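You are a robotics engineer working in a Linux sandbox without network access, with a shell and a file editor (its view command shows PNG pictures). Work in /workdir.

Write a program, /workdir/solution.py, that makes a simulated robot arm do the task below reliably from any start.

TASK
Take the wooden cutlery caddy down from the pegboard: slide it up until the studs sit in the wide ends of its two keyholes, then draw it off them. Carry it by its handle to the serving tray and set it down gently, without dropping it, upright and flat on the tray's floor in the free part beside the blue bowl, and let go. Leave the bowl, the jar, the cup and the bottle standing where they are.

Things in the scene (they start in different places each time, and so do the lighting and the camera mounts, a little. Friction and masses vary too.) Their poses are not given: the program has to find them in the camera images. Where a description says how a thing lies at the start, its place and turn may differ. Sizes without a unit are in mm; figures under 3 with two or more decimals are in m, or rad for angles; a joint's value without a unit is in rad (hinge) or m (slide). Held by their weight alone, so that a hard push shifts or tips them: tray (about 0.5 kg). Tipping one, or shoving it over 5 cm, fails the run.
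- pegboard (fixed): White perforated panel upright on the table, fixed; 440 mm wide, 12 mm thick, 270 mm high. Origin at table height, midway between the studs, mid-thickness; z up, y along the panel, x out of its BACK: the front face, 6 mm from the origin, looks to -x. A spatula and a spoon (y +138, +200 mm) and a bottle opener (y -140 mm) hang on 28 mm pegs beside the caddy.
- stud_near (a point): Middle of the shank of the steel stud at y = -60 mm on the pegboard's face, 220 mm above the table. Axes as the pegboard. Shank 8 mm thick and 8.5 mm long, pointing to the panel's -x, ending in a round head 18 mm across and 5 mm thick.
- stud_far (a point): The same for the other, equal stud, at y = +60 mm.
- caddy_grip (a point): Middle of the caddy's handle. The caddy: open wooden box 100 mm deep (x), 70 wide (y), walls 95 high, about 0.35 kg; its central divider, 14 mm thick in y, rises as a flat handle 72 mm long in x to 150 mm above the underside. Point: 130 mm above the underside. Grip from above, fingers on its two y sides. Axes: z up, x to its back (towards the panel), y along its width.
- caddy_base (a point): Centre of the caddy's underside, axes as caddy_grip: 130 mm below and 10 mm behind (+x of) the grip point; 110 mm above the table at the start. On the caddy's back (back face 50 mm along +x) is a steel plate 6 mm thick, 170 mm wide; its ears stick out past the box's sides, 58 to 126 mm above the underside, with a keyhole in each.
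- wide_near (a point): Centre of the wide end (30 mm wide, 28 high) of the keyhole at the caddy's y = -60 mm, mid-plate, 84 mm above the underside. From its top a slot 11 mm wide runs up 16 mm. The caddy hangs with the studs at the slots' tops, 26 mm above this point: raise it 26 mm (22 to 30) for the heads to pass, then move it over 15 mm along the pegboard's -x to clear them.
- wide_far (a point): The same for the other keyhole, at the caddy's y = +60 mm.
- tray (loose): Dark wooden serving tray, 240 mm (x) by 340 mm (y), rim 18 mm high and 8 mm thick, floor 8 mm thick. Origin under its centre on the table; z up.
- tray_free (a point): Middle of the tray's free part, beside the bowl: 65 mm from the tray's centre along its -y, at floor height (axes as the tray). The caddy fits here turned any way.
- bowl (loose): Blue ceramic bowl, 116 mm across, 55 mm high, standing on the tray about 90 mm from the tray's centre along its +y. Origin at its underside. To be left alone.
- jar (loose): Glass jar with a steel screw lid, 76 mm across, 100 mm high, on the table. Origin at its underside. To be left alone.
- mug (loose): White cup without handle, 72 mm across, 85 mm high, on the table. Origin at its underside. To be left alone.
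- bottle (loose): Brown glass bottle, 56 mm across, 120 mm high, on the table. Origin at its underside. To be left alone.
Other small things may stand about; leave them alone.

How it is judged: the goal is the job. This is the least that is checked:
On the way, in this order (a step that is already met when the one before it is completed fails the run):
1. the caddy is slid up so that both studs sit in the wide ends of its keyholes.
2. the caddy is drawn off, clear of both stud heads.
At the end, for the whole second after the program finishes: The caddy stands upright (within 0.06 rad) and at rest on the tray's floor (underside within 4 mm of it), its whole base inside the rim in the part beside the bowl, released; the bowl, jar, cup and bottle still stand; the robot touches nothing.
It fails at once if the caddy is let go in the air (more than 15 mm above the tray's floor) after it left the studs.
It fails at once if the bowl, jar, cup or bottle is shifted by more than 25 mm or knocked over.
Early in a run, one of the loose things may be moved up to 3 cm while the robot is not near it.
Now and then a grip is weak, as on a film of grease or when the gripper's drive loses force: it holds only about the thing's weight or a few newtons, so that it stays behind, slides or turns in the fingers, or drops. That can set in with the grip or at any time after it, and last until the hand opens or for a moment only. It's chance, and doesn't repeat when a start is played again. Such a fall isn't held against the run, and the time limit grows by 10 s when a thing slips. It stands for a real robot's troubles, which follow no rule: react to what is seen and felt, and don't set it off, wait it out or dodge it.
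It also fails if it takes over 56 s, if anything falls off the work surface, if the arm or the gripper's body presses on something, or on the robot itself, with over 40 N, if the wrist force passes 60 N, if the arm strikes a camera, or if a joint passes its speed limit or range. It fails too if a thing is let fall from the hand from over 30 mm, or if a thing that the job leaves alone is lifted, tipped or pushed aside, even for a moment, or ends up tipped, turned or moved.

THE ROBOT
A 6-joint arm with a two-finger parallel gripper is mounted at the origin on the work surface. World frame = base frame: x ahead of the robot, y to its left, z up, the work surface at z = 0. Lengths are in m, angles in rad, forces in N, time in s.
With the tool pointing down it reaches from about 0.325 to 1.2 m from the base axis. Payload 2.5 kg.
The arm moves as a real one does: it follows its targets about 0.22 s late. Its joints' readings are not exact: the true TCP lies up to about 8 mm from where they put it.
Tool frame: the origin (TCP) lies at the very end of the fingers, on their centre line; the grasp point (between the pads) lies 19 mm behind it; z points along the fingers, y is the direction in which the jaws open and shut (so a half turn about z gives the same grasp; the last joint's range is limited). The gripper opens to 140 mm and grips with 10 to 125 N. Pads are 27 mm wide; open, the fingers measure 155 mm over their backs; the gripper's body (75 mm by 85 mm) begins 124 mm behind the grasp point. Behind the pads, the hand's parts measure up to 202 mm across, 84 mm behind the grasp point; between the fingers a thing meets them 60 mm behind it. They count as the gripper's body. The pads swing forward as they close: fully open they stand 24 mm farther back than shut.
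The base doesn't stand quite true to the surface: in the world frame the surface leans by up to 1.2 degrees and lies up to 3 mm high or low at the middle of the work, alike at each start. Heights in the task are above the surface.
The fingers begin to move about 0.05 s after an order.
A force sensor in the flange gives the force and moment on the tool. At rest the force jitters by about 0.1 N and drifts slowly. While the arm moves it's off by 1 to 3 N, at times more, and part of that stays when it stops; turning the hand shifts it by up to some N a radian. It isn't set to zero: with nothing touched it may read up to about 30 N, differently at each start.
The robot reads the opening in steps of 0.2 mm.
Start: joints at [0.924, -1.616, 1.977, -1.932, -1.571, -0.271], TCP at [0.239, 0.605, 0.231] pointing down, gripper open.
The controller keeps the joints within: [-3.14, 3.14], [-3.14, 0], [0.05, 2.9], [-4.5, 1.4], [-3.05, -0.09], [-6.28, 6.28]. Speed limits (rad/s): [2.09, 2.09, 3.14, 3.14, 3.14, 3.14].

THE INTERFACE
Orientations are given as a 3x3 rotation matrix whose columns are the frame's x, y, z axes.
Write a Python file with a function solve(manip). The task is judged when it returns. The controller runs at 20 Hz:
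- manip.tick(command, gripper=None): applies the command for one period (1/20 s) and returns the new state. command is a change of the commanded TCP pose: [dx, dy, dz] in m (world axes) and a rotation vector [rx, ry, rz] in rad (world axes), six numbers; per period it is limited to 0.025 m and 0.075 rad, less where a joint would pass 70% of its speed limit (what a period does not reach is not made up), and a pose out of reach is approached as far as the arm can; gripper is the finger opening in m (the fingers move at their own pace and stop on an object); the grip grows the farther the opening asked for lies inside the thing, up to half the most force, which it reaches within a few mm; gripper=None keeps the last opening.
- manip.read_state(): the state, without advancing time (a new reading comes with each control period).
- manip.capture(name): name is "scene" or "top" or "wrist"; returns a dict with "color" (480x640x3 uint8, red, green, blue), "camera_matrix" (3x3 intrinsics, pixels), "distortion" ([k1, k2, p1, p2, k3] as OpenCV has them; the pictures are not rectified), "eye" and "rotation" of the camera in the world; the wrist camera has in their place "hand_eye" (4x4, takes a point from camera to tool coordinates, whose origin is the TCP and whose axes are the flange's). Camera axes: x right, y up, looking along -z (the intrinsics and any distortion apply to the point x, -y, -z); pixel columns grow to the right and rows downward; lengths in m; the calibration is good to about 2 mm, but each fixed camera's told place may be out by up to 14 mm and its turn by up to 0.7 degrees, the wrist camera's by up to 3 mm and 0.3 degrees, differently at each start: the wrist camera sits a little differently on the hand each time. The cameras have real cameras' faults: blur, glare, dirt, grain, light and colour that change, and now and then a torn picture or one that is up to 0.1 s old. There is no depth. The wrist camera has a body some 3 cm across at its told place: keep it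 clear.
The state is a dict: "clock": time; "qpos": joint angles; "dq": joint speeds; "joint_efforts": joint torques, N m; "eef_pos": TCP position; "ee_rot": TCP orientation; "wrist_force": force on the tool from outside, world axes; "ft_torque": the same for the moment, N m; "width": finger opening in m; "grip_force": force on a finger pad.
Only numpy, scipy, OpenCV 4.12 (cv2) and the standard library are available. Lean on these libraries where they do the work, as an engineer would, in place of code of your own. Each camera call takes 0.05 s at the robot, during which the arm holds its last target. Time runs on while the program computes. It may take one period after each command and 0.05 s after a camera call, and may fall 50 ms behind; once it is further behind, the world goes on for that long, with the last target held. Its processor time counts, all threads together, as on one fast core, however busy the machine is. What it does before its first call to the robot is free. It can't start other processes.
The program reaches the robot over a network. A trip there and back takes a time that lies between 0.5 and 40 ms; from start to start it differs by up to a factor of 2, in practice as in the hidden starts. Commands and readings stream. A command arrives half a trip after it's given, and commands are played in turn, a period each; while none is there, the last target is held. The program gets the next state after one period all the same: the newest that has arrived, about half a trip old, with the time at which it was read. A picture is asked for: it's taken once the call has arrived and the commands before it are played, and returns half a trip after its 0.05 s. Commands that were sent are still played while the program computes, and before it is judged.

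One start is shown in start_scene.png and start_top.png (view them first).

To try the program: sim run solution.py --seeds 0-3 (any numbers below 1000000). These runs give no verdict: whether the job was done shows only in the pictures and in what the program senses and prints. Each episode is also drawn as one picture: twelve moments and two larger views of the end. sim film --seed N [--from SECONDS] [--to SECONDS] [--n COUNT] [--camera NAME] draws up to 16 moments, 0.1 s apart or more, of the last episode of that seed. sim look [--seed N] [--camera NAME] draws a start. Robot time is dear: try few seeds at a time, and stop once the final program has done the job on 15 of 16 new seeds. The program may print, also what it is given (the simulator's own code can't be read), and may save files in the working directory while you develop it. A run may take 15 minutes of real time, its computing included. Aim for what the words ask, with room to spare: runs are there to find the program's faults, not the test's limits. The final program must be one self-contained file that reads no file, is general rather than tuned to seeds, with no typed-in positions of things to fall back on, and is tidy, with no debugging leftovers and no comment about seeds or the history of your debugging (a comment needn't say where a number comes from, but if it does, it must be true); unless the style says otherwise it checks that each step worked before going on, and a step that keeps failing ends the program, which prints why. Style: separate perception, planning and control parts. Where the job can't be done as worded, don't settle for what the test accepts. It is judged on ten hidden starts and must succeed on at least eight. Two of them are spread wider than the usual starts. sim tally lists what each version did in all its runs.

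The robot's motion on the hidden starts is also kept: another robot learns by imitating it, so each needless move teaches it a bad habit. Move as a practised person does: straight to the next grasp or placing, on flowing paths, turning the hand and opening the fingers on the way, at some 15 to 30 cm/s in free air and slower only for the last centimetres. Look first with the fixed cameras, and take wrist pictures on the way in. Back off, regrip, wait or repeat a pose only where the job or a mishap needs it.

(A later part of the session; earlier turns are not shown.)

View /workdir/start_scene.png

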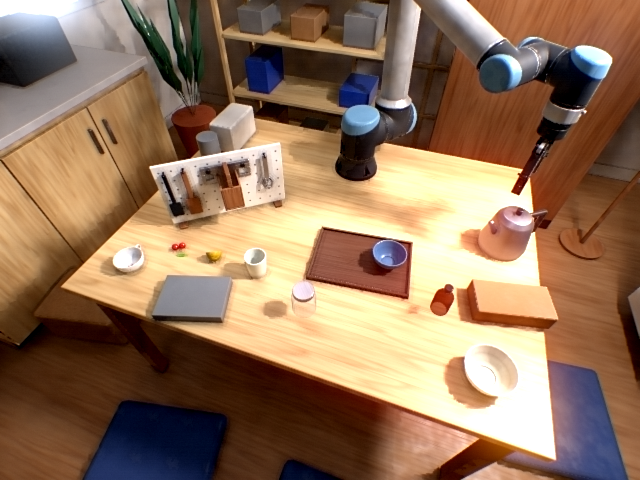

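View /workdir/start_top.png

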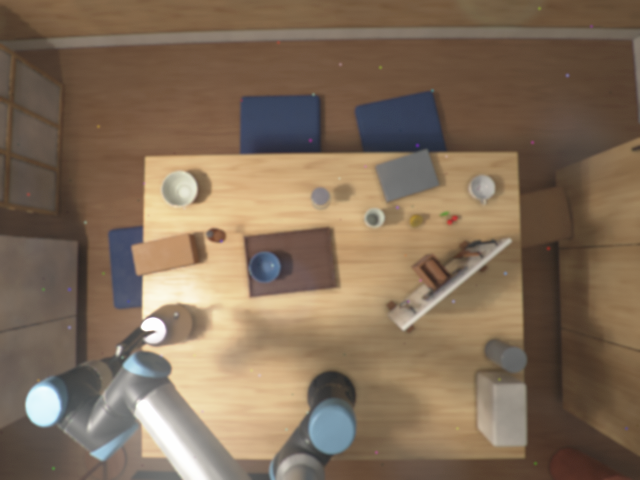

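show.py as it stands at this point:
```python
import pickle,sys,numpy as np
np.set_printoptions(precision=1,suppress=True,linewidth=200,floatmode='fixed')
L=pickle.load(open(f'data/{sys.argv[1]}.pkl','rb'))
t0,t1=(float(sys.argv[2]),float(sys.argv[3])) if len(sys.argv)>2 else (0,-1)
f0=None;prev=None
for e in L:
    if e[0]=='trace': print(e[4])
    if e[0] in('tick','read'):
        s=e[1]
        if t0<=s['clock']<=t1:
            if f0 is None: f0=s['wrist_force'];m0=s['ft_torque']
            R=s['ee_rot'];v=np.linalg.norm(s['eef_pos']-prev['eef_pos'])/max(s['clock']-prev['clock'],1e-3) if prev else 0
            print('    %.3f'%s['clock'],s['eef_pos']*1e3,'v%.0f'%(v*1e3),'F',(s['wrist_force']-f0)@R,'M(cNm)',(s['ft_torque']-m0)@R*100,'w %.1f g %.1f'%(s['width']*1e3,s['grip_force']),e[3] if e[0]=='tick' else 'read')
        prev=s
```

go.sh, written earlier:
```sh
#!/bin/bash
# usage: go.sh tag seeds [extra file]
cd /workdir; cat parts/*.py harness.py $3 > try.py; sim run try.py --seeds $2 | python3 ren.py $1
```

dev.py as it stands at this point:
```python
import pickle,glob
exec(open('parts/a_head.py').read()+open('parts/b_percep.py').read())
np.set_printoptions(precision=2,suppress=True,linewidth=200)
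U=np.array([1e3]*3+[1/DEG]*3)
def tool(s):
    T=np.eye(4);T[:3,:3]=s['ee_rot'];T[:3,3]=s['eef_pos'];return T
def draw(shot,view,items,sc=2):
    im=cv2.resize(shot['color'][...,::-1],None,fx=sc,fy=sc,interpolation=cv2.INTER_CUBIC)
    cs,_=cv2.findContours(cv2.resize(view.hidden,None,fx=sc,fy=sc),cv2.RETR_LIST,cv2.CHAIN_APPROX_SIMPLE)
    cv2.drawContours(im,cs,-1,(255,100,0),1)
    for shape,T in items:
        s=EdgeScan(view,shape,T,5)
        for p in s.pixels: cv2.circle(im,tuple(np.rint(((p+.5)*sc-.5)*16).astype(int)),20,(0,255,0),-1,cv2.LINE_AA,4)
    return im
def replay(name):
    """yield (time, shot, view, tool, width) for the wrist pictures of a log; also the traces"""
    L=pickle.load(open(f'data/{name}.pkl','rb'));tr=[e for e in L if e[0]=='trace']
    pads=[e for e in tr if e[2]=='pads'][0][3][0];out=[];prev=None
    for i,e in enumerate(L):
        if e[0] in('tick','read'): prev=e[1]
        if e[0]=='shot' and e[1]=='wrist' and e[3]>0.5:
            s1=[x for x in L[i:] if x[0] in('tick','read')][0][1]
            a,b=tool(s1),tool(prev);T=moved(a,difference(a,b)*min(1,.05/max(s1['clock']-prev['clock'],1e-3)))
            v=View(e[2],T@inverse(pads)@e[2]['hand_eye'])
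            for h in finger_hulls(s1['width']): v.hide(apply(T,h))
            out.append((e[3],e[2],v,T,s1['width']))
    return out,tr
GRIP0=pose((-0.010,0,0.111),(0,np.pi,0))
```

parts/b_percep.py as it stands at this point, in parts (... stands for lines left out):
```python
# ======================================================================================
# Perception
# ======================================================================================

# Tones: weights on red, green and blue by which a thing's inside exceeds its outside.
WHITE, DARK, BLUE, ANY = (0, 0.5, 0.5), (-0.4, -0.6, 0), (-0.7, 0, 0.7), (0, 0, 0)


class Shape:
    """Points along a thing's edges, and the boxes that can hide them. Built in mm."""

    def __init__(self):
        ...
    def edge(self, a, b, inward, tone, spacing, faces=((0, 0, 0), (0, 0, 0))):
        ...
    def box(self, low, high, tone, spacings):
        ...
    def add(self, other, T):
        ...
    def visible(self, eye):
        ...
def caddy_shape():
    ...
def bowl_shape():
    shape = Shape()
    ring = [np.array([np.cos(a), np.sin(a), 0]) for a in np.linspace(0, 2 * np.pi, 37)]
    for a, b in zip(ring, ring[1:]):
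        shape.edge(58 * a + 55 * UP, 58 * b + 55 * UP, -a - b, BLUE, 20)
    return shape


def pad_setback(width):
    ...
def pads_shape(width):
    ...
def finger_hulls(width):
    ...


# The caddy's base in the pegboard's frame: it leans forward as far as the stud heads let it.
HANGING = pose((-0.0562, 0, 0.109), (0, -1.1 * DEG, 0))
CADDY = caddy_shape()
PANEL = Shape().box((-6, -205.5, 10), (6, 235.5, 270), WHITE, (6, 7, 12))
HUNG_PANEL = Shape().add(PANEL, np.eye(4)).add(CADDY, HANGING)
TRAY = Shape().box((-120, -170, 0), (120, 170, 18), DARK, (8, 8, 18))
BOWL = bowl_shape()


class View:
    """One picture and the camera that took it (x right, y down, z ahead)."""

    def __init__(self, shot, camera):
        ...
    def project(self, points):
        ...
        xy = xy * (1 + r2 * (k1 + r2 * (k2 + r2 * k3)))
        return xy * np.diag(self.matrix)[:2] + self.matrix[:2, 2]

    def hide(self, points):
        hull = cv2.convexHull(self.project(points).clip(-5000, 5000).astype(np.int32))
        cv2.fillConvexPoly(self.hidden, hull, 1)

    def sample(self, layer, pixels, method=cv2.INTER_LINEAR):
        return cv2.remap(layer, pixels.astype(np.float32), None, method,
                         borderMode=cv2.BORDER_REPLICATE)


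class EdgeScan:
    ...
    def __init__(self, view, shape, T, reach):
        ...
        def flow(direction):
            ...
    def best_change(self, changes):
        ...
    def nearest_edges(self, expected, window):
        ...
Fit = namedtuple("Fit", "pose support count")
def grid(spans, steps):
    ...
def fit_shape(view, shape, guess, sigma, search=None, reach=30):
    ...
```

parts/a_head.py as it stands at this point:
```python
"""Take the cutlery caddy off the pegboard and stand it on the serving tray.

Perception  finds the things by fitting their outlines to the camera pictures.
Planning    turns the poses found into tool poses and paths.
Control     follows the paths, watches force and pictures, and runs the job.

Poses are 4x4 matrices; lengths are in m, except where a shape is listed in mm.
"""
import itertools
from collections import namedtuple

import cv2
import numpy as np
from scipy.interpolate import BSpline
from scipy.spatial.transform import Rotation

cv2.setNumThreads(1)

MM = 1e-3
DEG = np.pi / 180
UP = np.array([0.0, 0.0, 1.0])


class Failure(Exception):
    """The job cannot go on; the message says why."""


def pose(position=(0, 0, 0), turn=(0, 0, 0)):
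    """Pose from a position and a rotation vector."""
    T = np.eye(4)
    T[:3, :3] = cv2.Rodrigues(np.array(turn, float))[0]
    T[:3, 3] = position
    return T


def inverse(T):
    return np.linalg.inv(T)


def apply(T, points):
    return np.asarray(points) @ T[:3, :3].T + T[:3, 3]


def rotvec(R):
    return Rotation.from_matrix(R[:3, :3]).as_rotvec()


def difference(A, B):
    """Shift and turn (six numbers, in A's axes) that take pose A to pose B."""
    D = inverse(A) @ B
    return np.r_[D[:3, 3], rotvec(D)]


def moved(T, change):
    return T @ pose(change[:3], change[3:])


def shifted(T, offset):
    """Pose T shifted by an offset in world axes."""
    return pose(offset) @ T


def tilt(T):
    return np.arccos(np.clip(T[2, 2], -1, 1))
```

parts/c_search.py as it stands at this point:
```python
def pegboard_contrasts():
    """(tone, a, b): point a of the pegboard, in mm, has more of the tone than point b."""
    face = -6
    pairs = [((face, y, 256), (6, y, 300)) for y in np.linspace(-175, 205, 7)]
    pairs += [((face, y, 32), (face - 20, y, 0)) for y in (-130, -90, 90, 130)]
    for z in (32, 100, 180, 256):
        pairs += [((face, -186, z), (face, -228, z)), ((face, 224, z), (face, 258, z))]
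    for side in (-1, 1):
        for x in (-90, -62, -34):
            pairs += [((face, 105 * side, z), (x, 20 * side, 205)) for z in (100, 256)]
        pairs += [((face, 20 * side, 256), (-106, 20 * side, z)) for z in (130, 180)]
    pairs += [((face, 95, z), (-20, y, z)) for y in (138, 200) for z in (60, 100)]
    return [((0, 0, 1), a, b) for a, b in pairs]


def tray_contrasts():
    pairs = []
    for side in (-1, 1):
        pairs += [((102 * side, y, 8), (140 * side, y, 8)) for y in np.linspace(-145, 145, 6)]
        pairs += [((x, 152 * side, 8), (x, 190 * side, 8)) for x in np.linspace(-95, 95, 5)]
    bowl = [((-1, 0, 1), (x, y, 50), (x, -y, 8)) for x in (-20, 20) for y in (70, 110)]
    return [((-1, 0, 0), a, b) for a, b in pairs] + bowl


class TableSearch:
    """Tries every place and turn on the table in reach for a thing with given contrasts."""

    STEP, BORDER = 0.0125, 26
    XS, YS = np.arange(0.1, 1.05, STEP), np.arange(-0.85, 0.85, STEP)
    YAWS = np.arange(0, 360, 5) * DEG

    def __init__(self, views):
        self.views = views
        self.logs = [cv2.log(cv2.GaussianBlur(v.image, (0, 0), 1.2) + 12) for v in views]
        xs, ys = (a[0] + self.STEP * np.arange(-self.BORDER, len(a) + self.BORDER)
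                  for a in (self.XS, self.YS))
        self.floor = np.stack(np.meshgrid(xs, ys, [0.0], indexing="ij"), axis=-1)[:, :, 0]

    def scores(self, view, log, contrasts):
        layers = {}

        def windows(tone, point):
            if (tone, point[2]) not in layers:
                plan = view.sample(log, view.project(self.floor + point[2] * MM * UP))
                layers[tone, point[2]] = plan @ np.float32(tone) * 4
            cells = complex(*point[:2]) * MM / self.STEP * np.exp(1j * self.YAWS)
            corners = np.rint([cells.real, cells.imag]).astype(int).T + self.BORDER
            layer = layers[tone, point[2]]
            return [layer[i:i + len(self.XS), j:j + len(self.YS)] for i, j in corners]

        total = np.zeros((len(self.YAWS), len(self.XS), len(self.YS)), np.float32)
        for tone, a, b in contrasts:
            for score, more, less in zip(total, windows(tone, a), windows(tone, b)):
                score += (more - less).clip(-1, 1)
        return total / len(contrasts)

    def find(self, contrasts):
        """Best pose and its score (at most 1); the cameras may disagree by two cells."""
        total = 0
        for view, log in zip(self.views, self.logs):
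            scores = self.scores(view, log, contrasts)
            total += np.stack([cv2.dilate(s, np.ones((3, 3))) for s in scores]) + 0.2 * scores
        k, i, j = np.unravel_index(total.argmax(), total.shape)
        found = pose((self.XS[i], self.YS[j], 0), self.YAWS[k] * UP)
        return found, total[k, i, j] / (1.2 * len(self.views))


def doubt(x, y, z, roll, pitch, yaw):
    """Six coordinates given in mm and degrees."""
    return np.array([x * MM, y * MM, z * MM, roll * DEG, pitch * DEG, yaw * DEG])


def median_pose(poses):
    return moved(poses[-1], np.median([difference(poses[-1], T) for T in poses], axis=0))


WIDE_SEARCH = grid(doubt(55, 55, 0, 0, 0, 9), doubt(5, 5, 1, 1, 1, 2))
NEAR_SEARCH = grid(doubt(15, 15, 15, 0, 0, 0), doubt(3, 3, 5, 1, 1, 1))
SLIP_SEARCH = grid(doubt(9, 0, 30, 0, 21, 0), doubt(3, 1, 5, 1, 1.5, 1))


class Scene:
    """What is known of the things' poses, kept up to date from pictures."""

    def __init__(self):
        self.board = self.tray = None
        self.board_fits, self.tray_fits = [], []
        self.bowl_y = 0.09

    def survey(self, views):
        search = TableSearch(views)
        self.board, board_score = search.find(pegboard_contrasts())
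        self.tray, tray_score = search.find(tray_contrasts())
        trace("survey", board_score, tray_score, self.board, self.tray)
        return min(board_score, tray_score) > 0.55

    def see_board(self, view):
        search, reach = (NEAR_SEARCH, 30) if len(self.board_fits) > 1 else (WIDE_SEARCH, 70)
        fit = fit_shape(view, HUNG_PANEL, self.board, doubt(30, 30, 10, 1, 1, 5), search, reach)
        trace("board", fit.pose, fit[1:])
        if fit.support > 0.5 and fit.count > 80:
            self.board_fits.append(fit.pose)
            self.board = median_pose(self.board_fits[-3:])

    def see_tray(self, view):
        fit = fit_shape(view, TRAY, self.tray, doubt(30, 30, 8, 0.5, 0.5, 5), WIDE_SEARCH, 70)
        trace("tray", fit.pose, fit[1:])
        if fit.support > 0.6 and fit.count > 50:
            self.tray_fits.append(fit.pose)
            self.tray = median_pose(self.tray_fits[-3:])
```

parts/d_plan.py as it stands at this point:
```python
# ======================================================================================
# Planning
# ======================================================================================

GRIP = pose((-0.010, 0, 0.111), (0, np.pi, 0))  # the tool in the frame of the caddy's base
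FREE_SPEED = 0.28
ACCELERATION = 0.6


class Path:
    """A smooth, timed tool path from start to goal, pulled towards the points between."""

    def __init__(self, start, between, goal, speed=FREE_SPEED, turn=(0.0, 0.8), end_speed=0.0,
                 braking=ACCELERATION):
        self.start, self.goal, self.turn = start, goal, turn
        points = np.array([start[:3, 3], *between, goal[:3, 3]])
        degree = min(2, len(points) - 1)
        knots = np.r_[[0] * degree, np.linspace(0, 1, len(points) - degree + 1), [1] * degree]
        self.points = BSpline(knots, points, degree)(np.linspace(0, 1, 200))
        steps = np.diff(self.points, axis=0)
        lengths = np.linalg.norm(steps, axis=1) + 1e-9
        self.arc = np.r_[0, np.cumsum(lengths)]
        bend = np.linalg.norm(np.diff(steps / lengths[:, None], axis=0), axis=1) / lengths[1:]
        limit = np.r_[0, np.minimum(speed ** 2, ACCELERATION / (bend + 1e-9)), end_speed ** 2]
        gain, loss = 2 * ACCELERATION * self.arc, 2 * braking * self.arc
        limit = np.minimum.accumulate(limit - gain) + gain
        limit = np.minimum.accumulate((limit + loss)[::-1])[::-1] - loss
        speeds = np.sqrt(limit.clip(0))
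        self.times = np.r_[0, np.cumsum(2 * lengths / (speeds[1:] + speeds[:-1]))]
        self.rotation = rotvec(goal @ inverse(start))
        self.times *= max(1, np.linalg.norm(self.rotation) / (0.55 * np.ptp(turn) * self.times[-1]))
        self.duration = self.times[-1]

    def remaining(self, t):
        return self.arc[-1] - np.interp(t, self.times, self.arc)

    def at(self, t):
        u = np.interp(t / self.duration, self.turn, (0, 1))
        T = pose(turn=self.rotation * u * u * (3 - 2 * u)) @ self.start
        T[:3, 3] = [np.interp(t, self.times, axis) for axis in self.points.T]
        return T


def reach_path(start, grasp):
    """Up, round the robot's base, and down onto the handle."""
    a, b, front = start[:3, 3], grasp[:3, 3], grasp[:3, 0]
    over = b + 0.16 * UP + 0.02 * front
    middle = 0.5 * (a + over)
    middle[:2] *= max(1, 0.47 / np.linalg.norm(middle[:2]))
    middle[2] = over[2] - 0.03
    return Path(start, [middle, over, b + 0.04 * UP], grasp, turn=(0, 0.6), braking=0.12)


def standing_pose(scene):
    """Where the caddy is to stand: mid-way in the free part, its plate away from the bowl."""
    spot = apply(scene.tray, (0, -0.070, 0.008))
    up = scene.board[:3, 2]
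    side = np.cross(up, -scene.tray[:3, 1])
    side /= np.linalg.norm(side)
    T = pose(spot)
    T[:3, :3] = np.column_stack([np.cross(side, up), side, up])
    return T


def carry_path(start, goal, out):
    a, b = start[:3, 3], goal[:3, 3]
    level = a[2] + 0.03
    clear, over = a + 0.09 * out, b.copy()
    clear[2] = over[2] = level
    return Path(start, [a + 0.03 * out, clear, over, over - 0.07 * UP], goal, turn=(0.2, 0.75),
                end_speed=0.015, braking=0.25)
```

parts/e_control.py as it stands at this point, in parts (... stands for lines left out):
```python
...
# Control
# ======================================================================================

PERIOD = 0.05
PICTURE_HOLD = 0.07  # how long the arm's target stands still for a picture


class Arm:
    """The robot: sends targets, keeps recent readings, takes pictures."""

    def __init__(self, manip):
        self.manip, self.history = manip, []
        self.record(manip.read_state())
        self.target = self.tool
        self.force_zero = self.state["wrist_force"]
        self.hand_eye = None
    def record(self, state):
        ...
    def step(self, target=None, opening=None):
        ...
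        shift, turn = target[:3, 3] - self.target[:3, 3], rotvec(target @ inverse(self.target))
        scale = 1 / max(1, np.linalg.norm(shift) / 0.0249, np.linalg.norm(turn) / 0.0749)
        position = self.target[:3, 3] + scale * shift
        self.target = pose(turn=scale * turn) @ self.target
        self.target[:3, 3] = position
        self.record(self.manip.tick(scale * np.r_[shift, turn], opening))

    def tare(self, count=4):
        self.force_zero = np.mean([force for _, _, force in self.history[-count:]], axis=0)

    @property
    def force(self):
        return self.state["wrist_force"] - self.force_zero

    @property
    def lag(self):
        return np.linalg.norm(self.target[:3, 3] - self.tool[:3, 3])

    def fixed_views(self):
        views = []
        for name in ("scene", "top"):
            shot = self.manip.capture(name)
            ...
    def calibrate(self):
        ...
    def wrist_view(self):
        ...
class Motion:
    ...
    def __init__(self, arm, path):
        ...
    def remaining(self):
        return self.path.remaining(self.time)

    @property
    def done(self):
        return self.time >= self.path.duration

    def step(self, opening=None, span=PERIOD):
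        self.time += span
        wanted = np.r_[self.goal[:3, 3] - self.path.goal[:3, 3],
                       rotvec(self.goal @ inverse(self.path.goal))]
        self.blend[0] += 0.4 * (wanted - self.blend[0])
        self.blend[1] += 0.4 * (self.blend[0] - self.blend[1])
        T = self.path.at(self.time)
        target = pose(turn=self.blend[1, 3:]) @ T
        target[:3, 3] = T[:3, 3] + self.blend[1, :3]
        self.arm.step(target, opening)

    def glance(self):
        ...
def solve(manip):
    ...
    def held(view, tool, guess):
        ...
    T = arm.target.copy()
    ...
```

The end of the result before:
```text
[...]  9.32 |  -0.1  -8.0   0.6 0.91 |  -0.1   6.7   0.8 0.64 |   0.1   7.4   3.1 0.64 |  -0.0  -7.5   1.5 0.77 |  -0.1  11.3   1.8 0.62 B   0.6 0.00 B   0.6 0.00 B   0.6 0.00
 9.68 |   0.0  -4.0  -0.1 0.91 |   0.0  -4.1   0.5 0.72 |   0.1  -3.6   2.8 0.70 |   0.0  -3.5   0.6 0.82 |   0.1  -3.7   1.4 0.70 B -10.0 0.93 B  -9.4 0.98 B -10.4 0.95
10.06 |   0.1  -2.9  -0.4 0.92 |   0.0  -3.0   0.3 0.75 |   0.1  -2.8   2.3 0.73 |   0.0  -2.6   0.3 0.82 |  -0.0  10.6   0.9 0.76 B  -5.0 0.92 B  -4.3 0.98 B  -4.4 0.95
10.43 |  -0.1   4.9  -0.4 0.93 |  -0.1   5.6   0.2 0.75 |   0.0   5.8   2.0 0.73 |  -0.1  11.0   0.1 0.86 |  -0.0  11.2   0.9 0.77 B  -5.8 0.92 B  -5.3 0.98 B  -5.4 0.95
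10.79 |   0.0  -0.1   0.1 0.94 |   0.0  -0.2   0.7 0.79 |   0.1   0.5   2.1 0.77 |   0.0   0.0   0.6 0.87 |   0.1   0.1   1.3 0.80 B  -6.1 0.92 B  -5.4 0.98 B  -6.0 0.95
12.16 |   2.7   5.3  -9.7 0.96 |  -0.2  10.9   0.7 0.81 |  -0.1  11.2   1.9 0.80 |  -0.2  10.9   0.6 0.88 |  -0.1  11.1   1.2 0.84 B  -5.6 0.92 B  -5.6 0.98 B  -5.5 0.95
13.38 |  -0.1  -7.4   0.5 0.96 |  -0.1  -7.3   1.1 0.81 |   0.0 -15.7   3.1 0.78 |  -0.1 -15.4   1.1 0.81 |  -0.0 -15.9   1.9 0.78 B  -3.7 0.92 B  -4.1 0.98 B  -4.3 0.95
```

```bash
cd /workdir; python3 - <<'E'
s=open('parts/b_percep.py').read()
s=s.replace('''WHITE, DARK, BLUE, ANY = (0, 0.5, 0.5), (-0.4, -0.6, 0), (-0.7, 0, 0.7), (0, 0, 0)''',
'''WHITE, DARK, BLUE, ANY = (0, 0.5, 0.5), (-0.4, -0.6, 0), (-0.3, 0.3, 0.5), (0, 0, 0)
DARK_WOOD = (-0.4, -1.0, 1.0)  # answers little to a shadow on the table''')
s=s.replace("(120, 170, 18), DARK,","(120, 170, 18), DARK_WOOD,").replace("58 * a + 55 * UP, 58 * b + 55 * UP","57.5 * a + 55 * UP, 57.5 * b + 55 * UP")
s=s.replace('''    def sample(self''','''    def hide_shape(self, shape, T):
        for low, high in shape.boxes:
            self.hide(apply(T, corners(low - 3 * MM, high + 3 * MM)))

    def sample(self''')
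open('parts/b_percep.py','w').write(s)
s=open('parts/a_head.py').read()
s=s.replace('''def tilt(T):
    return np.arccos(np.clip(T[2, 2], -1, 1))
''','''def tilt(T):
    return np.arccos(np.clip(T[2, 2], -1, 1))


def corners(low, high):
    return np.array(list(itertools.product(*zip(low, high))))


def unit(vector):
    return vector / (np.linalg.norm(vector) + 1e-9)
''').replace('''def pose(position''','''class Mishap(Exception):
    """A step went wrong in a way that another try may mend."""


def pose(position''')
open('parts/a_head.py','w').write(s)
s=open('parts/c_search.py').read()
s=s[:s.index('WIDE_SEARCH =')].replace("corners = np.rint","starts = np.rint").replace("in corners]","in starts]")
s+='''HANDLE = pose((0, 0, 0.130))  # the point on the handle about which a loose caddy swings
WIDE_SEARCH = grid(doubt(55, 55, 0, 0, 0, 9), doubt(5, 5, 1, 1, 1, 2))
NEAR_SEARCH = grid(doubt(15, 15, 15, 0, 0, 0), doubt(3, 3, 5, 1, 1, 1))
BOWL_SEARCH = grid(doubt(45, 45, 0, 0, 0, 0), doubt(3, 3, 1, 1, 1, 1))
SLIP_SEARCH = grid(doubt(12, 0, 30, 0, 6, 0), doubt(2, 1, 5, 1, 2, 1))
SLIP_SEARCH[:, 0] -= HANDLE[2, 3] * SLIP_SEARCH[:, 4]


def see_in_hand(view, tool, held):
    """The caddy's pose in the tool frame, or None; it can only slide or swing in the jaws."""
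    best = Fit(None, 0.0, 0)
    for swing in np.array([0, 12, -12, 24, -24]) * DEG:
        guess = tool @ held @ HANDLE @ pose(turn=(0, swing, 0)) @ inverse(HANDLE)
        fit = fit_shape(view, CADDY, guess, doubt(10, 1.5, 10, 0.3, 4, 0.3), SLIP_SEARCH, 45)
        if fit.count > 35 and fit.support > best.support:
            best = fit
        if best.support > 0.58:
            break
    trace("held", best.pose is not None and difference(held, inverse(tool) @ best.pose), best[1:])
    return inverse(tool) @ best.pose if best.support > 0.5 else None


class Scene:
    """What is known of the things' poses, kept up to date from pictures."""

    def __init__(self):
        self.board = self.tray = self.caddy = self.bowl = None
        self.board_fits, self.tray_fits, self.caddy_fits = [], [], []

    def survey(self, views):
        """Find the pegboard and the tray roughly, in the fixed cameras' pictures."""
        search = TableSearch(views)
        self.board, board_score = search.find(pegboard_contrasts())
        self.tray, tray_score = search.find(tray_contrasts())
        self.caddy = self.board @ HANGING
        trace("survey", board_score, tray_score, self.board, self.tray)
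        return min(board_score, tray_score) > 0.55

    def see_board(self, view):
        search, reach = (NEAR_SEARCH, 30) if len(self.board_fits) > 1 else (WIDE_SEARCH, 70)
        fit = fit_shape(view, HUNG_PANEL, self.board, doubt(30, 30, 10, 1.5, 1.5, 5), search, reach)
        trace("board", fit.pose, fit[1:])
        if fit.support > 0.48 and fit.count > 80:
            self.board_fits.append(fit.pose)
            self.board = median_pose(self.board_fits[-3:])
            self.caddy = self.board @ HANGING

    def see_caddy(self, view):
        fit = fit_shape(view, CADDY, self.caddy, doubt(10, 10, 8, 1.5, 1.5, 3), NEAR_SEARCH, 40)
        trace("caddy", fit.pose, fit[1:])
        seen = fit.support > 0.5 and fit.count > 40
        if seen:
            self.caddy_fits.append(fit.pose)
            self.caddy = median_pose(self.caddy_fits[-3:])
        return seen

    def see_tray(self, view):
        guess = self.tray.copy()
        guess[:3, :3] = self.level_axes(self.tray[:3, 0])
        fit = fit_shape(view, TRAY, guess, doubt(30, 30, 8, 0.2, 0.2, 5), WIDE_SEARCH, 70)
        trace("tray", fit.pose, fit[1:])
        if fit.support > 0.48 and fit.count > 55:
            self.tray_fits.append(fit.pose)
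            self.tray = median_pose(self.tray_fits[-5:])
            guess = self.tray @ pose((0, 0.09, FLOOR))
            fit = fit_shape(view, BOWL, guess, doubt(30, 30, 3, 0, 0, 0), BOWL_SEARCH, 70)
            trace("bowl", fit.pose, fit[1:])
            if fit.support > 0.8:
                self.bowl = fit.pose[:3, 3]

    def expect_caddy(self, T):
        self.caddy, self.caddy_fits = T, []

    def level_axes(self, ahead):
        """Axes with z square to the table, as the pegboard shows it, and x near `ahead`."""
        up = self.board[:3, 2]
        side = unit(np.cross(up, ahead))
        return np.column_stack([np.cross(side, up), side, up])

    def off_hook(self, caddy):
        """How far a caddy pose lies from the hanging one at the studs, in the pegboard's axes."""
        studs = (0.047, 0, 0.110)
        return apply(inverse(self.board) @ caddy, studs) - apply(HANGING, studs)

    def caddy_hangs(self):
        return np.all(np.abs(self.off_hook(self.caddy)) < (0.016, 0.016, 0.035))

    def caddy_is_placed(self):
        T = inverse(self.tray) @ self.caddy
        x, y, z = apply(T, corners((-0.05, -0.035, 0), (0.05, 0.035, 0))).T
        return (tilt(T) < 0.06 and abs(z.mean() - FLOOR) < 0.012 and np.abs(x).max() < 0.105
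                and -0.155 < y.min() and y.max() < 0.02)


'''
s=s.replace("HANDLE = pose(","FLOOR = 0.008  # height of the tray's floor\nHANDLE = pose(")
open('parts/c_search.py','w').write(s)

s=open('parts/d_plan.py').read()
s=s[:s.index('def reach_path')]
s=s.replace("GRIP = pose((-0.010, 0, 0.111), (0, np.pi, 0))  # the tool in the frame of the caddy's base","""# The tool in the frame of the caddy's base: on the handle, near the centre of mass,
# with the wrist camera on the side away from the plate.
GRIP = pose((0.0, 0, 0.111), (0, np.pi, 0))
LIFT = 0.026  # from hanging to the studs in the middle of the wide ends
CARRY_HEIGHT = 0.155  # of the caddy's underside: well above the bottle""")
s=s.replace("ACCELERATION = 0.6\n","TOUCH_SPEED = 0.012\nACCELERATION = 0.6\n")
s=s.replace("braking=ACCELERATION):","braking=ACCELERATION, slow_start=0.0):")
s=s.replace("        gain, loss =","        limit = np.where(self.arc < slow_start, np.minimum(limit, 0.045 ** 2), limit)\n        gain, loss =")
s=s.replace("self.times = np.r_[0, np.cumsum(2 * lengths / (speeds[1:] + speeds[:-1]))]","self.times = np.r_[0, np.cumsum(2 * lengths / (speeds[1:] + speeds[:-1] + 1e-9))]")
s+='''def reach_path(start, grasp):
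    """Up, round the robot's base, and down onto the handle of the hanging caddy."""
    a, b, front = start[:3, 3], grasp[:3, 3], grasp[:3, 0]
    over = b + 0.16 * UP + 0.02 * front
    middle = 0.5 * (a + over)
    middle[:2] *= max(1, 0.47 / np.linalg.norm(middle[:2]))
    middle[2] = over[2] - 0.03
    return Path(start, [middle, over, b + 0.04 * UP], grasp, turn=(0, 0.6), braking=0.12)


def lift_path(start, scene, height):
    """Up the slots, leaning a little outwards so as to rub on neither panel nor heads."""
    direction = scene.board[:3, :3] @ (-0.012, 0, 1)
    return Path(start, [], shifted(start, height * direction), speed=0.06)


def standing_pose(scene):
    """Where the caddy is to stand: midway between rim and bowl, its plate away from the bowl."""
    bowl_y = 0.09 if scene.bowl is None else apply(inverse(scene.tray), scene.bowl)[1]
    y = np.clip((bowl_y - 0.058 - 0.162) / 2, -0.085, -0.065)
    T = pose(apply(scene.tray, (0, y, FLOOR)))
    T[:3, :3] = scene.level_axes(-scene.tray[:3, 1])
    return T


def landing_pose(scene, held):
    """The tool pose from which the floor is felt for; higher if the tray was seen badly."""
    margin = 0.005 if len(scene.tray_fits) > 2 else 0.014
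    return shifted(standing_pose(scene) @ inverse(held), margin * UP)


def carry_path(start, scene, held):
    """From the studs: straight out, then across above everything, and straight down."""
    goal, out = landing_pose(scene, held), -scene.board[:3, 0]
    a = start[:3, 3]
    clear, over = a + 0.09 * out, goal[:3, 3].copy()
    clear[2] = over[2] = scene.board[2, 3] + CARRY_HEIGHT + GRIP[2, 3]
    return Path(start, [a + 0.03 * out, clear, over, over - 0.07 * UP], goal, turn=(0.25, 0.7),
                end_speed=TOUCH_SPEED, braking=0.25, slow_start=0.012)


def lookout_path(start, point):
    """To a pose above the pegboard's height from which the wrist camera sees round a point."""
    ahead = unit(start[:3, 0] * (1, 1, 0))
    goal = pose((*(point - 0.03 * ahead)[:2], 0.31))
    goal[:3, :3] = np.column_stack([ahead, np.cross(-UP, ahead), -UP])
    return Path(start, [np.r_[start[:2, 3], 0.31]], goal)


'''
open('parts/d_plan.py','w').write(s)

s=open('parts/e_control.py').read()
s=s[:s.index('def solve')]
s=s.replace('''    def tare(self, count=4):
        self.force_zero = np.mean(''','''    def halt(self):
        """Stop where the tool is, instead of where its target has run ahead to."""
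        for _ in range(4):
            self.step(self.tool)
            if self.lag < 0.01:
                break

    def open(self, opening):
        for _ in range(12):
            self.step(opening=opening)
            if self.width > 0.024:
                break

    def tare(self, count=4):
        self.force_zero = np.median(''')
s=s.replace('''    @property
    def lag(self)''','''    @property
    def holding(self):
        return 0.009 < self.width < 0.018

    @property
    def firm(self):
        return self.holding and self.state["grip_force"] > FIRM_GRIP

    @property
    def lag(self)''')
s=s.replace('''

class Arm:''','''FIRM_GRIP = 45.0  # pad force, N; a sound grip gives about 60
JAM_FORCE = 14.0
WIDE, READY, SHUT = 0.09, 0.035, 0.0  # finger openings: to see past, to pass the handle, to grip
TRIES = 5


class Arm:''')
s+='''class Job:
    """The steps of the task. Each checks its outcome and raises Mishap if it went wrong."""

    def __init__(self, manip):
        self.arm, self.scene = Arm(manip), Scene()
        self.held = None  # the caddy's pose in the tool frame

    def run(self):
        self.survey()
        self.reach_for_hanging_caddy()
        for _ in range(TRIES):
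            try:
                self.grip()
                if self.scene.caddy_hangs():
                    self.unhook()
                    self.carry(carry_path(self.arm.target, self.scene, self.held))
                else:
                    self.carry(pick_up_path(self.arm.target, self.scene, self.held))
                self.set_down()
                self.let_go()
                return
            except Mishap as mishap:
                trace("MISHAP", str(mishap))
                print(f"{self.arm.clock:.1f} s: {mishap}")
            if self.recover():
                return
        raise Failure(f"the caddy is not on the tray after {TRIES} tries")

    def move(self, path, opening=None, within=0.003):
        motion = Motion(self.arm, path)
        while not motion.done:
            motion.step(opening)
            self.check_force(25)
        self.settle(motion, within)

    def settle(self, motion, within):
        for _ in range(20):
            if self.arm.lag < within and motion.on_goal:
                break
            motion.step()

    def check_force(self, limit):
        if np.linalg.norm(self.arm.force) > limit:
            self.arm.halt()
            raise Failure("the hand ran into something")

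    def survey(self):
        views = self.arm.fixed_views()
        self.arm.calibrate()
        for _ in range(TRIES):
            if self.scene.survey(views):
                return
            views = self.arm.fixed_views()
        raise Failure("the fixed cameras do not show the pegboard and the tray")

    def approach(self, path, marks, look, grip):
        """Follow a path onto the handle, steering by a picture at each remaining distance."""
        motion, marks = Motion(self.arm, path), list(marks)
        while not motion.done:
            if marks and motion.remaining < marks[0]:
                marks.pop(0)
                look(motion.glance()[0])
                motion.goal = self.scene.caddy @ grip
            else:
                motion.step(WIDE if marks else READY)
            self.check_force(25)
        self.settle(motion, 0.0025)

    def reach_for_hanging_caddy(self):
        path = reach_path(self.arm.target, self.scene.caddy @ GRIP)
        self.approach(path, (0.18, 0.13, 0.085, 0.05, 0.022), self.scene.see_board, GRIP)

    def grip(self):
        arm = self.arm
        arm.tare()
        for _ in range(12):
            arm.step(opening=SHUT)
            if arm.state["grip_force"] > 5:
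                break
        trace("closed", arm.width, arm.state["grip_force"])
        view, tool = arm.wrist_view()
        if not arm.firm:
            raise Mishap("no firm grip on the handle")
        self.held = inverse(tool) @ self.scene.caddy
        seen = see_in_hand(view, tool, self.held)
        self.held = self.held if seen is None else seen

    def slipped(self, view, tool):
        """Whether the picture shows that the caddy moved in the fingers; keeps track of it."""
        seen = see_in_hand(view, tool, self.held)
        if seen is None:
            return False
        change = difference(self.held, seen)
        if np.linalg.norm(change[:3]) < 0.0035 and abs(change[4]) < 2 * DEG:
            return False
        self.held = seen
        return True

    def unhook(self):
        """Raise the caddy until the studs are in the wide ends of the keyholes."""
        arm, scene = self.arm, self.scene
        start, raised = arm.target, scene.off_hook(arm.tool @ self.held)[2]
        motion = Motion(arm, lift_path(start, scene, LIFT - (raised if raised > 0.005 else 0)))
        while not motion.done and arm.firm and np.linalg.norm(arm.force) < 2 * JAM_FORCE:
            motion.step()
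        if not motion.done:
            arm.halt()
        if self.slipped(*arm.wrist_view()) or not motion.done or not arm.firm:
            self.rehang()
            raise Mishap("the caddy did not come up with the hand")
        trace("lifted", arm.force)

    def rehang(self):
        """Lower the caddy back until it hangs on the studs."""
        arm, scene = self.arm, self.scene
        arm.halt()
        offset = scene.off_hook(arm.target @ self.held)
        if offset[2] > 0.004:
            back = scene.board[:3, :3] @ (offset * (-1, 0, 0))
            goal = shifted(arm.target, scene.board[:3, :3] @ (offset * (-1, 0, -1)))
            motion = Motion(arm, Path(arm.target, [arm.target[:3, 3] + back], goal, speed=0.03))
            while (not motion.done or arm.lag > 0.002) and arm.force[2] < 4:
                motion.step()
            arm.halt()
        scene.expect_caddy(scene.board @ HANGING)

    def carry(self, path):
        """Take the caddy to just above the tray's floor, watching both on the way."""
        arm, scene = self.arm, self.scene
        motion, last_picture = Motion(arm, path), arm.clock
        while not motion.done:
            if arm.clock - last_picture > 0.35:
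                last_picture = arm.clock
                view, tool = motion.glance()
                if arm.holding:
                    self.slipped(view, tool)
                    view.hide_shape(CADDY, tool @ self.held)
                    if motion.remaining > 0.05:
                        scene.see_tray(view)
                    motion.goal = landing_pose(scene, self.held)
            else:
                motion.step()
            if not arm.holding:
                scene.expect_caddy(arm.history[-3][1] @ self.held)
                raise Mishap("the caddy slipped out of the fingers")
            if np.linalg.norm(arm.force) > JAM_FORCE:
                arm.halt()
                if motion.remaining < 0.03:
                    return
                scene.expect_caddy(arm.tool @ self.held)
                if not scene.caddy_hangs():
                    raise Failure("the caddy ran into something")
                self.rehang()
                raise Mishap("the caddy caught on the studs")
        self.settle(motion, 1.0)

    def set_down(self):
        """Lower the caddy slowly until the floor carries it."""
        arm = self.arm
        arm.tare(18)
        trace("touch", standing_pose(self.scene) @ inverse(self.held))
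        lowest, pressed = arm.target[2, 3] - 0.03, 0
        while pressed < 2 and arm.force[2] < 5:
            if arm.target[2, 3] < lowest:
                raise Failure("the tray's floor was not felt where it was seen")
            arm.step(shifted(arm.target, -TOUCH_SPEED * PERIOD * UP))
            pressed = pressed + 1 if arm.force[2] > 2.2 else 0
        trace("contact", arm.tool, arm.force[2])
        arm.step(shifted(arm.target, (arm.tool[2, 3] - arm.target[2, 3]) * UP))
        view, tool = arm.wrist_view()
        self.slipped(view, tool)
        self.scene.expect_caddy(tool @ self.held)

    def let_go(self):
        arm, scene = self.arm, self.scene
        arm.open(0.06)
        self.move(Path(arm.target, [], arm.target @ pose((0, 0, -0.07))), within=0.008)
        if not any(scene.see_caddy(arm.wrist_view()[0]) for _ in range(3)):
            raise Mishap("the caddy is not where it was put")
        trace("final", difference(standing_pose(scene), scene.caddy))
        if not scene.caddy_is_placed():
            raise Mishap("the caddy does not stand flat in the tray's free part")

    def recover(self):
        """Find the caddy and bring the open fingers to its handle. True if it needs no more."""
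        arm, scene = self.arm, self.scene
        arm.halt()
        arm.open(READY)
        if scene.caddy_hangs() and scene.see_caddy(arm.wrist_view()[0]) and scene.caddy_hangs():
            self.move(Path(arm.target, [], scene.caddy @ GRIP, braking=0.2), within=0.002)
            return False
        self.move(lookout_path(arm.target, scene.caddy[:3, 3]), 0.14)
        arm.wrist_view()
        arm.fixed_views()
        raise Failure("stub")


def solve(manip):
    try:
        Job(manip).run()
    except Failure as failure:
        print(f"Stopped: {failure}.")
'''
s=s.replace('''    def step(self, opening=None, span=PERIOD):
        self.time += span
        wanted = np.r_[self.goal[:3, 3] - self.path.goal[:3, 3],
                       rotvec(self.goal @ inverse(self.path.goal))]
        self.blend[0] += 0.4 * (wanted - self.blend[0])''','''    @property
    def correction(self):
        return np.r_[self.goal[:3, 3] - self.path.goal[:3, 3],
                     rotvec(self.goal @ inverse(self.path.goal))]

    @property
    def on_goal(self):
        return np.all(np.abs(self.correction - self.blend[1]) < doubt(0.5, 0.5, 0.5, 0.3, 0.3, 0.3))

    def step(self, opening=None, span=PERIOD):
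        self.time += span
        self.blend[0] += 0.4 * (self.correction - self.blend[0])''')
open('parts/e_control.py','w').write(s)
E
cat > inject.py <<'E'

# fault injection: loosen the fingers for some ticks, a given time after the first grip
INJ=__INJ__
_tick=_Spy.tick
def _inj(s,c,gripper=None):
    if gripper is not None: s.g=gripper
    if not hasattr(s,'plan'):
        k=[e for e in _LOG if e[0]=='shot'][0][2]['eye'][0]
        s.plan=list(INJ[str(int(k*1e9)%10**8)]);s.t0=None;s.g=gripper
    if s.t0 is None and s.g==0: s.t0=s.t
    if s.t0 is not None and s.t>s.t0+s.plan[0] and s.plan[1]>0:
        s.plan[1]-=1;trace('inject');return _tick(s,c,max(s.plan[2],s.g))
    return _tick(s,c,s.g)
_Spy.tick=_inj
E
cat > mkinj.py <<'E'
import sys,pickle
d={}
for a in sys.argv[1:]:
    seed,t,n,w=a.split(':');k=pickle.load(open(f'data/start_{seed}.pkl','rb'))['scene']['eye'][0]
    d[str(int(k*1e9)%10**8)]=(float(t),int(n),float(w))
open('inj.py','w').write(open('inject.py').read().replace('__INJ__',repr(d)))
E
python3 mkinj.py 4:1.45:6:0.0145 5:2.0:6:0.0145 6:2.6:6:0.014 7:3.0:6:0.0145 8:2.3:6:0.014 9:1.75:6:0.014; ./go.sh c 4-9 inj.py; for s in 4 5 6 7 8 9; do python3 show.py c_$s; done
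```

```text
seed 4: ran (18.32 s, 0.21 s of it while the program computed)
  peaks (forces smoothed over 0.04 s; joint_speed as a share of its limit): {'wrist_N': 47.38, 'joint_speed': 0.29}
  printed:
    8.1 s: the caddy caught on the studs
    9.7 s: the caddy did not come up with the hand
    12.0 s: the caddy caught on the studs
    13.9 s: the caddy did not come up with the hand
    16.6 s: the caddy caught on the studs
    Stopped: the caddy is not on the tray after 5 tries.
    /workdir/data/s_82651392.pkl
seed 5: ran (16.77 s, 0.12 s of it while the program computed)
  peaks (forces smoothed over 0.04 s; joint_speed as a share of its limit): {'wrist_N': 43.29, 'joint_speed': 0.31}
  printed:
    8.1 s: the caddy caught on the studs
    /workdir/data/s_77473058.pkl
seed 6: ran (12.39 s, 0.28 s of it while the program computed)
  peaks (forces smoothed over 0.04 s; joint_speed as a share of its limit): {'wrist_N': 8.02, 'joint_speed': 0.3}
  printed:
    9.4 s: the caddy slipped out of the fingers
    Stopped: stub.
    /workdir/data/s_70970799.pkl
seed 7: stopped at 5.94 s: the force at the wrist passed 60 N (5.94 s, 0.23 s of it while the program computed)
  peaks (forces smoothed over 0.04 s; joint_speed as a share of its limit): {'wrist_N': 63.39, 'joint_speed': 0.32}
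seed 8: ran (18.11 s, 0.05 s of it while the program computed)
  peaks (forces smoothed over 0.04 s; joint_speed as a share of its limit): {'wrist_N': 49.34, 'joint_speed': 0.3}
  printed:
    7.6 s: the caddy caught on the studs
    10.2 s: the caddy caught on the studs
    12.1 s: the caddy did not come up with the hand
    14.0 s: the caddy did not come up with the hand
    16.4 s: the caddy caught on the studs
    Stopped: the caddy is not on the tray after 5 tries.
    /workdir/data/s_4918055.pkl
seed 9: ran (11.0 s, 0.12 s of it while the program computed)
  peaks (forces smoothed over 0.04 s; joint_speed as a share of its limit): {'wrist_N': 7.35, 'joint_speed': 0.31}
  printed:
    8.1 s: the caddy slipped out of the fingers
    Stopped: stub.
    /workdir/data/s_69817496.pkl
seed 4 drawn, picture: /workdir/pics/film_27_4.png
seed 5 drawn, picture: /workdir/pics/film_27_5.png
seed 6 drawn, picture: /workdir/pics/film_27_6.png
seed 7 drawn, picture: /workdir/pics/film_27_7.png
seed 8 drawn, picture: /workdir/pics/film_27_8.png
seed 9 drawn, picture: /workdir/pics/film_27_9.png
6 run
0.00 pads [-0.1 0.1 2.6 | 0.00 -0.00 -0.04] 0.974 34
0.00 survey 0.763 1.000 [500.0 -350.0 0.0 | 0.00 0.00 -150.00] [475.0 100.0 0.0 | 0.00 0.00 0.00]
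4.31 board [526.8 -358.8 6.6 | 0.72 -1.22 -147.04] 0.673 229
4.64 board [527.7 -360.8 5.1 | 0.91 -1.15 -146.91] 0.649 237
4.97 board [527.1 -359.7 5.0 | 0.99 -1.11 -146.86] 0.656 243
5.26 board [526.6 -359.3 5.2 | 0.91 -1.11 -146.88] 0.643 228
5.58 board [526.7 -358.9 7.3 | 0.81 -1.09 -146.85] 0.633 211
6.33 closed 0.013 61.281
6.42 held (10.4 -0.1 6.5 | -0.06 -6.42 -0.02) 0.640 99
6.90 held (-0.0 0.1 0.4 | -0.03 -0.01 0.04) 0.631 99
6.90 lifted [ 0.43114909  0.08349937 -2.68793882]
7.60 inject 
7.65 inject 
7.70 inject 
7.75 inject 
7.80 inject 
7.85 inject 
8.05 MISHAP the caddy caught on the studs
8.32 caddy [575.4 -325.9 116.1 | 0.56 -2.00 -146.95] 0.609 103
8.82 closed 0.012 61.508
8.91 held (10.4 0.1 3.9 | 0.01 -6.37 0.05) 0.666 100
9.24 held (-0.1 -0.1 -2.3 | 0.00 -0.01 0.03) 0.651 99
9.69 MISHAP the caddy did not come up with the hand
9.97 caddy [575.5 -326.0 115.8 | 0.53 -1.97 -146.97] 0.623 103
10.32 closed 0.012 61.629
10.40 held (10.2 0.3 4.1 | 0.02 -6.29 0.10) 0.666 100
10.83 held (0.1 -0.0 -0.3 | 0.01 0.03 0.03) 0.631 100
10.83 lifted [-2.04718413 -1.7859939  -3.58900628]
11.98 MISHAP the caddy caught on the studs
12.26 caddy [575.6 -326.0 115.8 | 0.58 -1.94 -146.91] 0.625 103
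12.61 closed 0.012 61.572
12.69 held (10.1 0.3 4.0 | 0.01 -6.29 0.09) 0.648 100
13.03 held (0.3 -0.0 -2.2 | 0.01 -0.08 0.01) 0.669 99
13.88 MISHAP the caddy did not come up with the hand
14.16 caddy [575.1 -325.9 115.8 | 0.45 -2.05 -147.03] 0.661 102
14.91 closed 0.012 61.425
14.98 held (10.2 0.3 4.3 | 0.03 -6.36 0.07) 0.652 100
15.42 held (-0.0 0.0 -0.1 | 0.03 0.01 0.01) 0.641 100
15.42 lifted [-0.41046816 -0.1625685  -2.58093381]
16.57 MISHAP the caddy caught on the studs
16.85 caddy [575.5 -326.0 115.8 | 0.57 -1.97 -146.93] 0.602 103
0.00 pads [1.9 0.9 1.4 | -0.00 -0.00 0.02] 0.978 34
0.00 survey 0.935 1.000 [425.0 -462.5 0.0 | 0.00 0.00 -140.00] [412.5 250.0 0.0 | 0.00 0.00 -10.00]
4.48 board [425.4 -467.1 -2.2 | 1.02 -0.73 -144.22] 0.445 179
4.80 board [434.7 -460.6 8.4 | 0.79 -1.17 -141.25] 0.724 230
5.12 board [434.9 -461.1 7.3 | 0.88 -1.10 -141.20] 0.732 239
5.39 board [434.7 -460.4 9.1 | 0.82 -1.11 -141.16] 0.726 227
5.71 board [434.9 -460.2 10.6 | 0.76 -1.21 -141.10] 0.690 210
6.41 closed 0.012 61.309
6.47 held (10.2 -0.1 5.0 | -0.12 -6.22 0.05) 0.704 99
6.94 held (0.0 -0.1 0.2 | -0.08 0.01 0.01) 0.719 99
6.94 lifted [-0.00687245  0.6126246  -2.91888938]
8.14 MISHAP the caddy caught on the studs
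8.24 inject 
8.29 inject 
8.41 caddy [479.9 -422.3 118.9 | 0.29 -2.04 -141.35] 0.731 101
8.41 inject 
8.46 inject 
8.51 inject 
8.56 inject 
8.86 closed 0.012 61.522
8.93 held (-0.1 0.3 0.4 | -0.04 0.08 -0.03) 0.711 99
9.54 held (0.1 -0.2 0.0 | -0.05 -0.02 -0.05) 0.706 99
9.54 lifted [-0.26599229 -0.82071496 -2.79734164]
10.11 held (-0.1 -0.2 0.0 | -0.04 0.07 -0.11) 0.694 99
10.11 tray [412.5 250.0 0.0 | -1.38 0.11 -10.00] 0.000 0
10.47 held (-0.2 -0.2 -0.0 | -0.05 0.10 -0.12) 0.703 99
10.47 tray [412.5 250.0 0.0 | -1.38 0.11 -10.00] 0.000 0
10.84 held (-0.2 -0.2 -0.2 | -0.06 0.10 -0.08) 0.701 99
10.84 tray [412.5 250.0 0.0 | -1.38 0.11 -10.00] 0.000 0
11.22 held (-0.3 -0.2 -0.0 | -0.06 0.16 -0.05) 0.706 99
11.22 tray [378.9 261.0 -0.1 | -1.37 0.17 -7.75] 0.000 0
11.58 held (8.6 -0.2 1.8 | -0.01 -5.05 -0.01) 0.738 84
11.58 tray [428.5 250.6 0.5 | -1.37 0.17 -7.63] 0.939 34
11.95 held (0.1 -0.2 -0.6 | -0.07 -0.07 -0.07) 0.739 84
11.95 tray [421.1 251.7 -6.6 | -1.35 0.17 -7.69] 0.781 64
11.95 bowl [433.2 341.1 -0.8 | -1.35 0.17 -7.69] 0.000 0
12.32 held (-9.5 0.1 -1.3 | 0.02 5.44 -0.09) 0.800 99
12.32 tray [420.9 238.3 -1.3 | -1.35 0.18 -7.52] 0.755 65
12.32 bowl [433.0 334.4 1.9 | -1.35 0.17 -7.60] 0.000 0
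12.68 held (0.3 0.2 0.7 | 0.00 -0.19 -0.11) 0.792 99
12.68 tray [421.7 241.0 1.6 | -1.30 0.16 -7.87] 0.732 80
12.68 bowl [439.6 343.9 4.3 | -1.35 0.17 -7.69] 0.954 15
13.05 held (0.4 0.2 1.4 | -0.01 -0.29 -0.13) 0.789 98
13.05 tray [422.1 245.8 3.1 | -1.33 0.16 -8.04] 0.714 78
13.05 bowl [440.1 343.6 6.7 | -1.34 0.17 -7.78] 0.953 20
13.42 held (0.4 0.2 1.2 | 0.02 -0.30 -0.14) 0.791 98
13.78 held (0.4 0.2 1.4 | 0.01 -0.30 -0.13) 0.786 98
13.83 touch [413.5 181.5 120.4 | -179.95 1.88 82.38]
14.28 contact [413.3 181.5 122.7 | -179.93 1.89 82.38] 8.921
14.40 held (-0.1 -0.1 1.5 | -0.01 -0.12 -0.05) 0.777 99
15.47 caddy [413.2 179.4 12.8 | -0.55 -0.48 -98.10] 0.723 134
15.47 final (-0.2 0.2 3.2 | -0.38 0.90 -0.32)
0.00 pads [-0.6 1.1 -2.0 | -0.00 -0.00 0.01] 0.951 34
0.00 survey 0.683 1.000 [437.5 -425.0 0.0 | 0.00 0.00 -135.00] [462.5 187.5 0.0 | 0.00 0.00 15.00]
4.43 board [462.9 -426.5 7.7 | 0.03 -1.41 -138.89] 0.553 190
4.75 board [473.3 -437.3 9.5 | 0.71 -1.50 -138.58] 0.711 226
5.07 board [473.4 -437.2 8.6 | 0.82 -1.35 -138.50] 0.727 250
5.33 board [473.1 -436.9 9.2 | 0.67 -1.34 -138.48] 0.715 227
5.65 board [473.2 -436.5 9.5 | 0.61 -1.29 -138.44] 0.679 212
6.35 closed 0.012 61.489
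6.42 held (-0.3 -0.2 0.6 | -0.08 0.16 0.04) 0.731 101
7.03 held (-0.0 0.1 -0.0 | -0.00 0.01 0.02) 0.714 101
7.03 lifted [-0.46907705  0.06042111 -3.50472827]
7.55 held (-0.0 0.0 0.1 | -0.03 0.01 0.03) 0.721 101
7.55 tray [462.5 187.5 0.0 | -1.20 0.90 14.98] 0.000 0
7.92 held (-0.1 0.0 -0.2 | -0.01 0.05 0.00) 0.713 101
7.92 tray [462.5 187.5 0.0 | -1.20 0.90 14.98] 0.000 0
8.28 held (-0.1 0.0 0.0 | 0.00 0.02 -0.00) 0.740 101
8.28 tray [462.5 187.5 0.0 | -1.20 0.90 14.98] 0.000 0
8.65 held (-0.1 0.0 -0.0 | 0.01 0.06 0.03) 0.772 101
8.65 tray [477.3 189.5 -0.3 | -1.26 0.81 10.65] 0.635 21
8.80 inject 
8.85 inject 
8.97 inject 
9.02 held (-0.2 -0.1 0.4 | -0.00 0.10 0.00) 0.737 101
9.02 tray [453.2 203.9 -0.1 | -1.27 0.81 10.74] 0.864 33
9.02 inject 
9.07 inject 
9.12 inject 
9.38 MISHAP the caddy slipped out of the fingers
0.00 pads [-1.0 -0.4 -0.7 | -0.00 -0.00 0.04] 0.813 34
0.00 survey 0.763 1.000 [462.5 -362.5 0.0 | 0.00 0.00 -125.00] [575.0 37.5 0.0 | 0.00 0.00 -10.00]
4.05 board [459.2 -356.1 5.5 | 0.71 -1.39 -126.83] 0.676 183
4.32 board [459.2 -355.7 6.1 | 0.71 -1.41 -126.83] 0.665 236
4.63 board [459.3 -355.6 5.9 | 0.75 -1.28 -126.75] 0.711 241
4.90 board [459.1 -355.5 6.5 | 0.73 -1.25 -126.78] 0.697 226
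5.21 board [459.3 -355.2 8.2 | 0.71 -1.29 -126.75] 0.673 211
5.91 closed 0.012 61.404
5.97 held (10.7 -0.3 6.2 | -0.03 -6.84 0.08) 0.673 100
6.44 held (0.1 -0.0 -0.7 | -0.01 -0.00 0.01) 0.712 100
6.44 lifted [ 0.18732898  0.01442668 -2.73827913]
7.59 MISHAP the caddy caught on the studs
7.86 caddy [493.8 -307.3 116.6 | 0.49 -2.40 -126.86] 0.579 107
8.06 inject 
8.11 inject 
8.16 inject 
8.21 inject 
8.26 inject 
8.31 inject 
8.46 closed 0.012 61.803
8.53 held (8.7 -0.3 2.6 | 0.05 -5.16 0.05) 0.718 86
8.98 held (2.9 -0.1 0.3 | -0.01 -1.72 0.04) 0.746 100
8.98 lifted [-0.47495884 -1.39206363 -3.29772288]
10.23 MISHAP the caddy caught on the studs
10.50 caddy [494.3 -307.4 116.6 | 0.52 -2.27 -126.98] 0.599 104
10.85 closed 0.012 61.324
10.92 held (11.2 -0.1 3.9 | 0.05 -6.84 0.14) 0.725 100
11.38 held (-11.2 0.1 -2.8 | 0.02 6.60 -0.01) 0.665 100
12.13 MISHAP the caddy did not come up with the hand
12.40 caddy [494.0 -307.6 116.3 | 0.52 -2.39 -126.94] 0.641 104
12.75 closed 0.012 61.344
12.81 held (11.1 -0.1 4.1 | 0.05 -6.80 0.17) 0.699 100
13.28 held (-11.4 0.1 -2.8 | 0.03 6.70 -0.07) 0.668 100
13.97 MISHAP the caddy did not come up with the hand
14.24 caddy [493.8 -307.4 116.4 | 0.50 -2.40 -126.97] 0.631 104
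14.59 closed 0.012 61.333
14.66 held (8.6 -0.1 3.0 | 0.06 -5.10 0.08) 0.732 86
15.12 held (3.0 0.0 0.3 | 0.02 -1.78 0.04) 0.749 100
15.12 lifted [-1.7629366  -1.7165655  -3.28901381]
16.38 MISHAP the caddy caught on the studs
16.64 caddy [494.2 -307.5 116.5 | 0.51 -2.34 -126.94] 0.605 105
0.00 pads [-0.2 1.4 -0.3 | 0.00 -0.00 -0.00] 0.971 34
0.00 survey 0.926 1.000 [425.0 -325.0 0.0 | 0.00 0.00 -125.00] [512.5 50.0 0.0 | 0.00 0.00 -15.00]
3.96 board [424.1 -338.0 5.9 | 0.66 -1.12 -126.88] 0.715 163
4.29 board [423.4 -339.3 6.0 | 0.54 -1.18 -126.99] 0.635 206
4.62 board [423.3 -337.4 6.9 | 0.51 -1.08 -126.92] 0.676 238
4.89 board [423.0 -337.5 7.2 | 0.49 -1.01 -126.93] 0.689 226
5.22 board [423.1 -337.6 7.6 | 0.50 -1.08 -126.92] 0.647 211
5.92 closed 0.012 61.386
6.01 held (-0.6 0.0 2.2 | -0.09 0.32 -0.10) 0.623 100
6.63 held (0.1 -0.1 0.0 | -0.04 -0.04 -0.02) 0.606 100
6.63 lifted [-0.12731174  0.96714078 -2.67514888]
7.21 held (-0.1 -0.1 -0.1 | -0.03 0.07 -0.07) 0.605 100
7.21 tray [502.3 32.2 -8.7 | -1.16 -0.03 -12.89] 0.735 54
7.54 inject 
7.59 held (11.9 -0.0 3.4 | -0.00 -7.08 0.09) 0.691 99
7.59 tray [501.9 32.6 -8.4 | -1.14 -0.03 -12.86] 0.731 66
7.59 bowl [522.0 120.4 -2.2 | -1.14 -0.03 -12.86] 0.000 0
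7.59 inject 
7.64 inject 
7.69 inject 
7.74 inject 
7.79 inject 
7.97 held (-23.8 -0.0 -11.3 | -0.05 11.81 -0.03) 0.357 107
7.97 tray [499.2 30.5 -10.3 | -1.17 -0.01 -12.15] 0.621 71
7.97 bowl [520.1 119.5 -3.2 | -1.16 -0.02 -12.50] 0.000 0
8.07 MISHAP the caddy slipped out of the fingers
Traceback (most recent call last):
  File "/workdir/show.py", line 3, in <module>
    L=pickle.load(open(f'data/{sys.argv[1]}.pkl','rb'))
                  ~~~~^^^^^^^^^^^^^^^^^^^^^^^^^^^^^^^^
FileNotFoundError: [Errno 2] No such file or directory: 'data/c_7.pkl'
```

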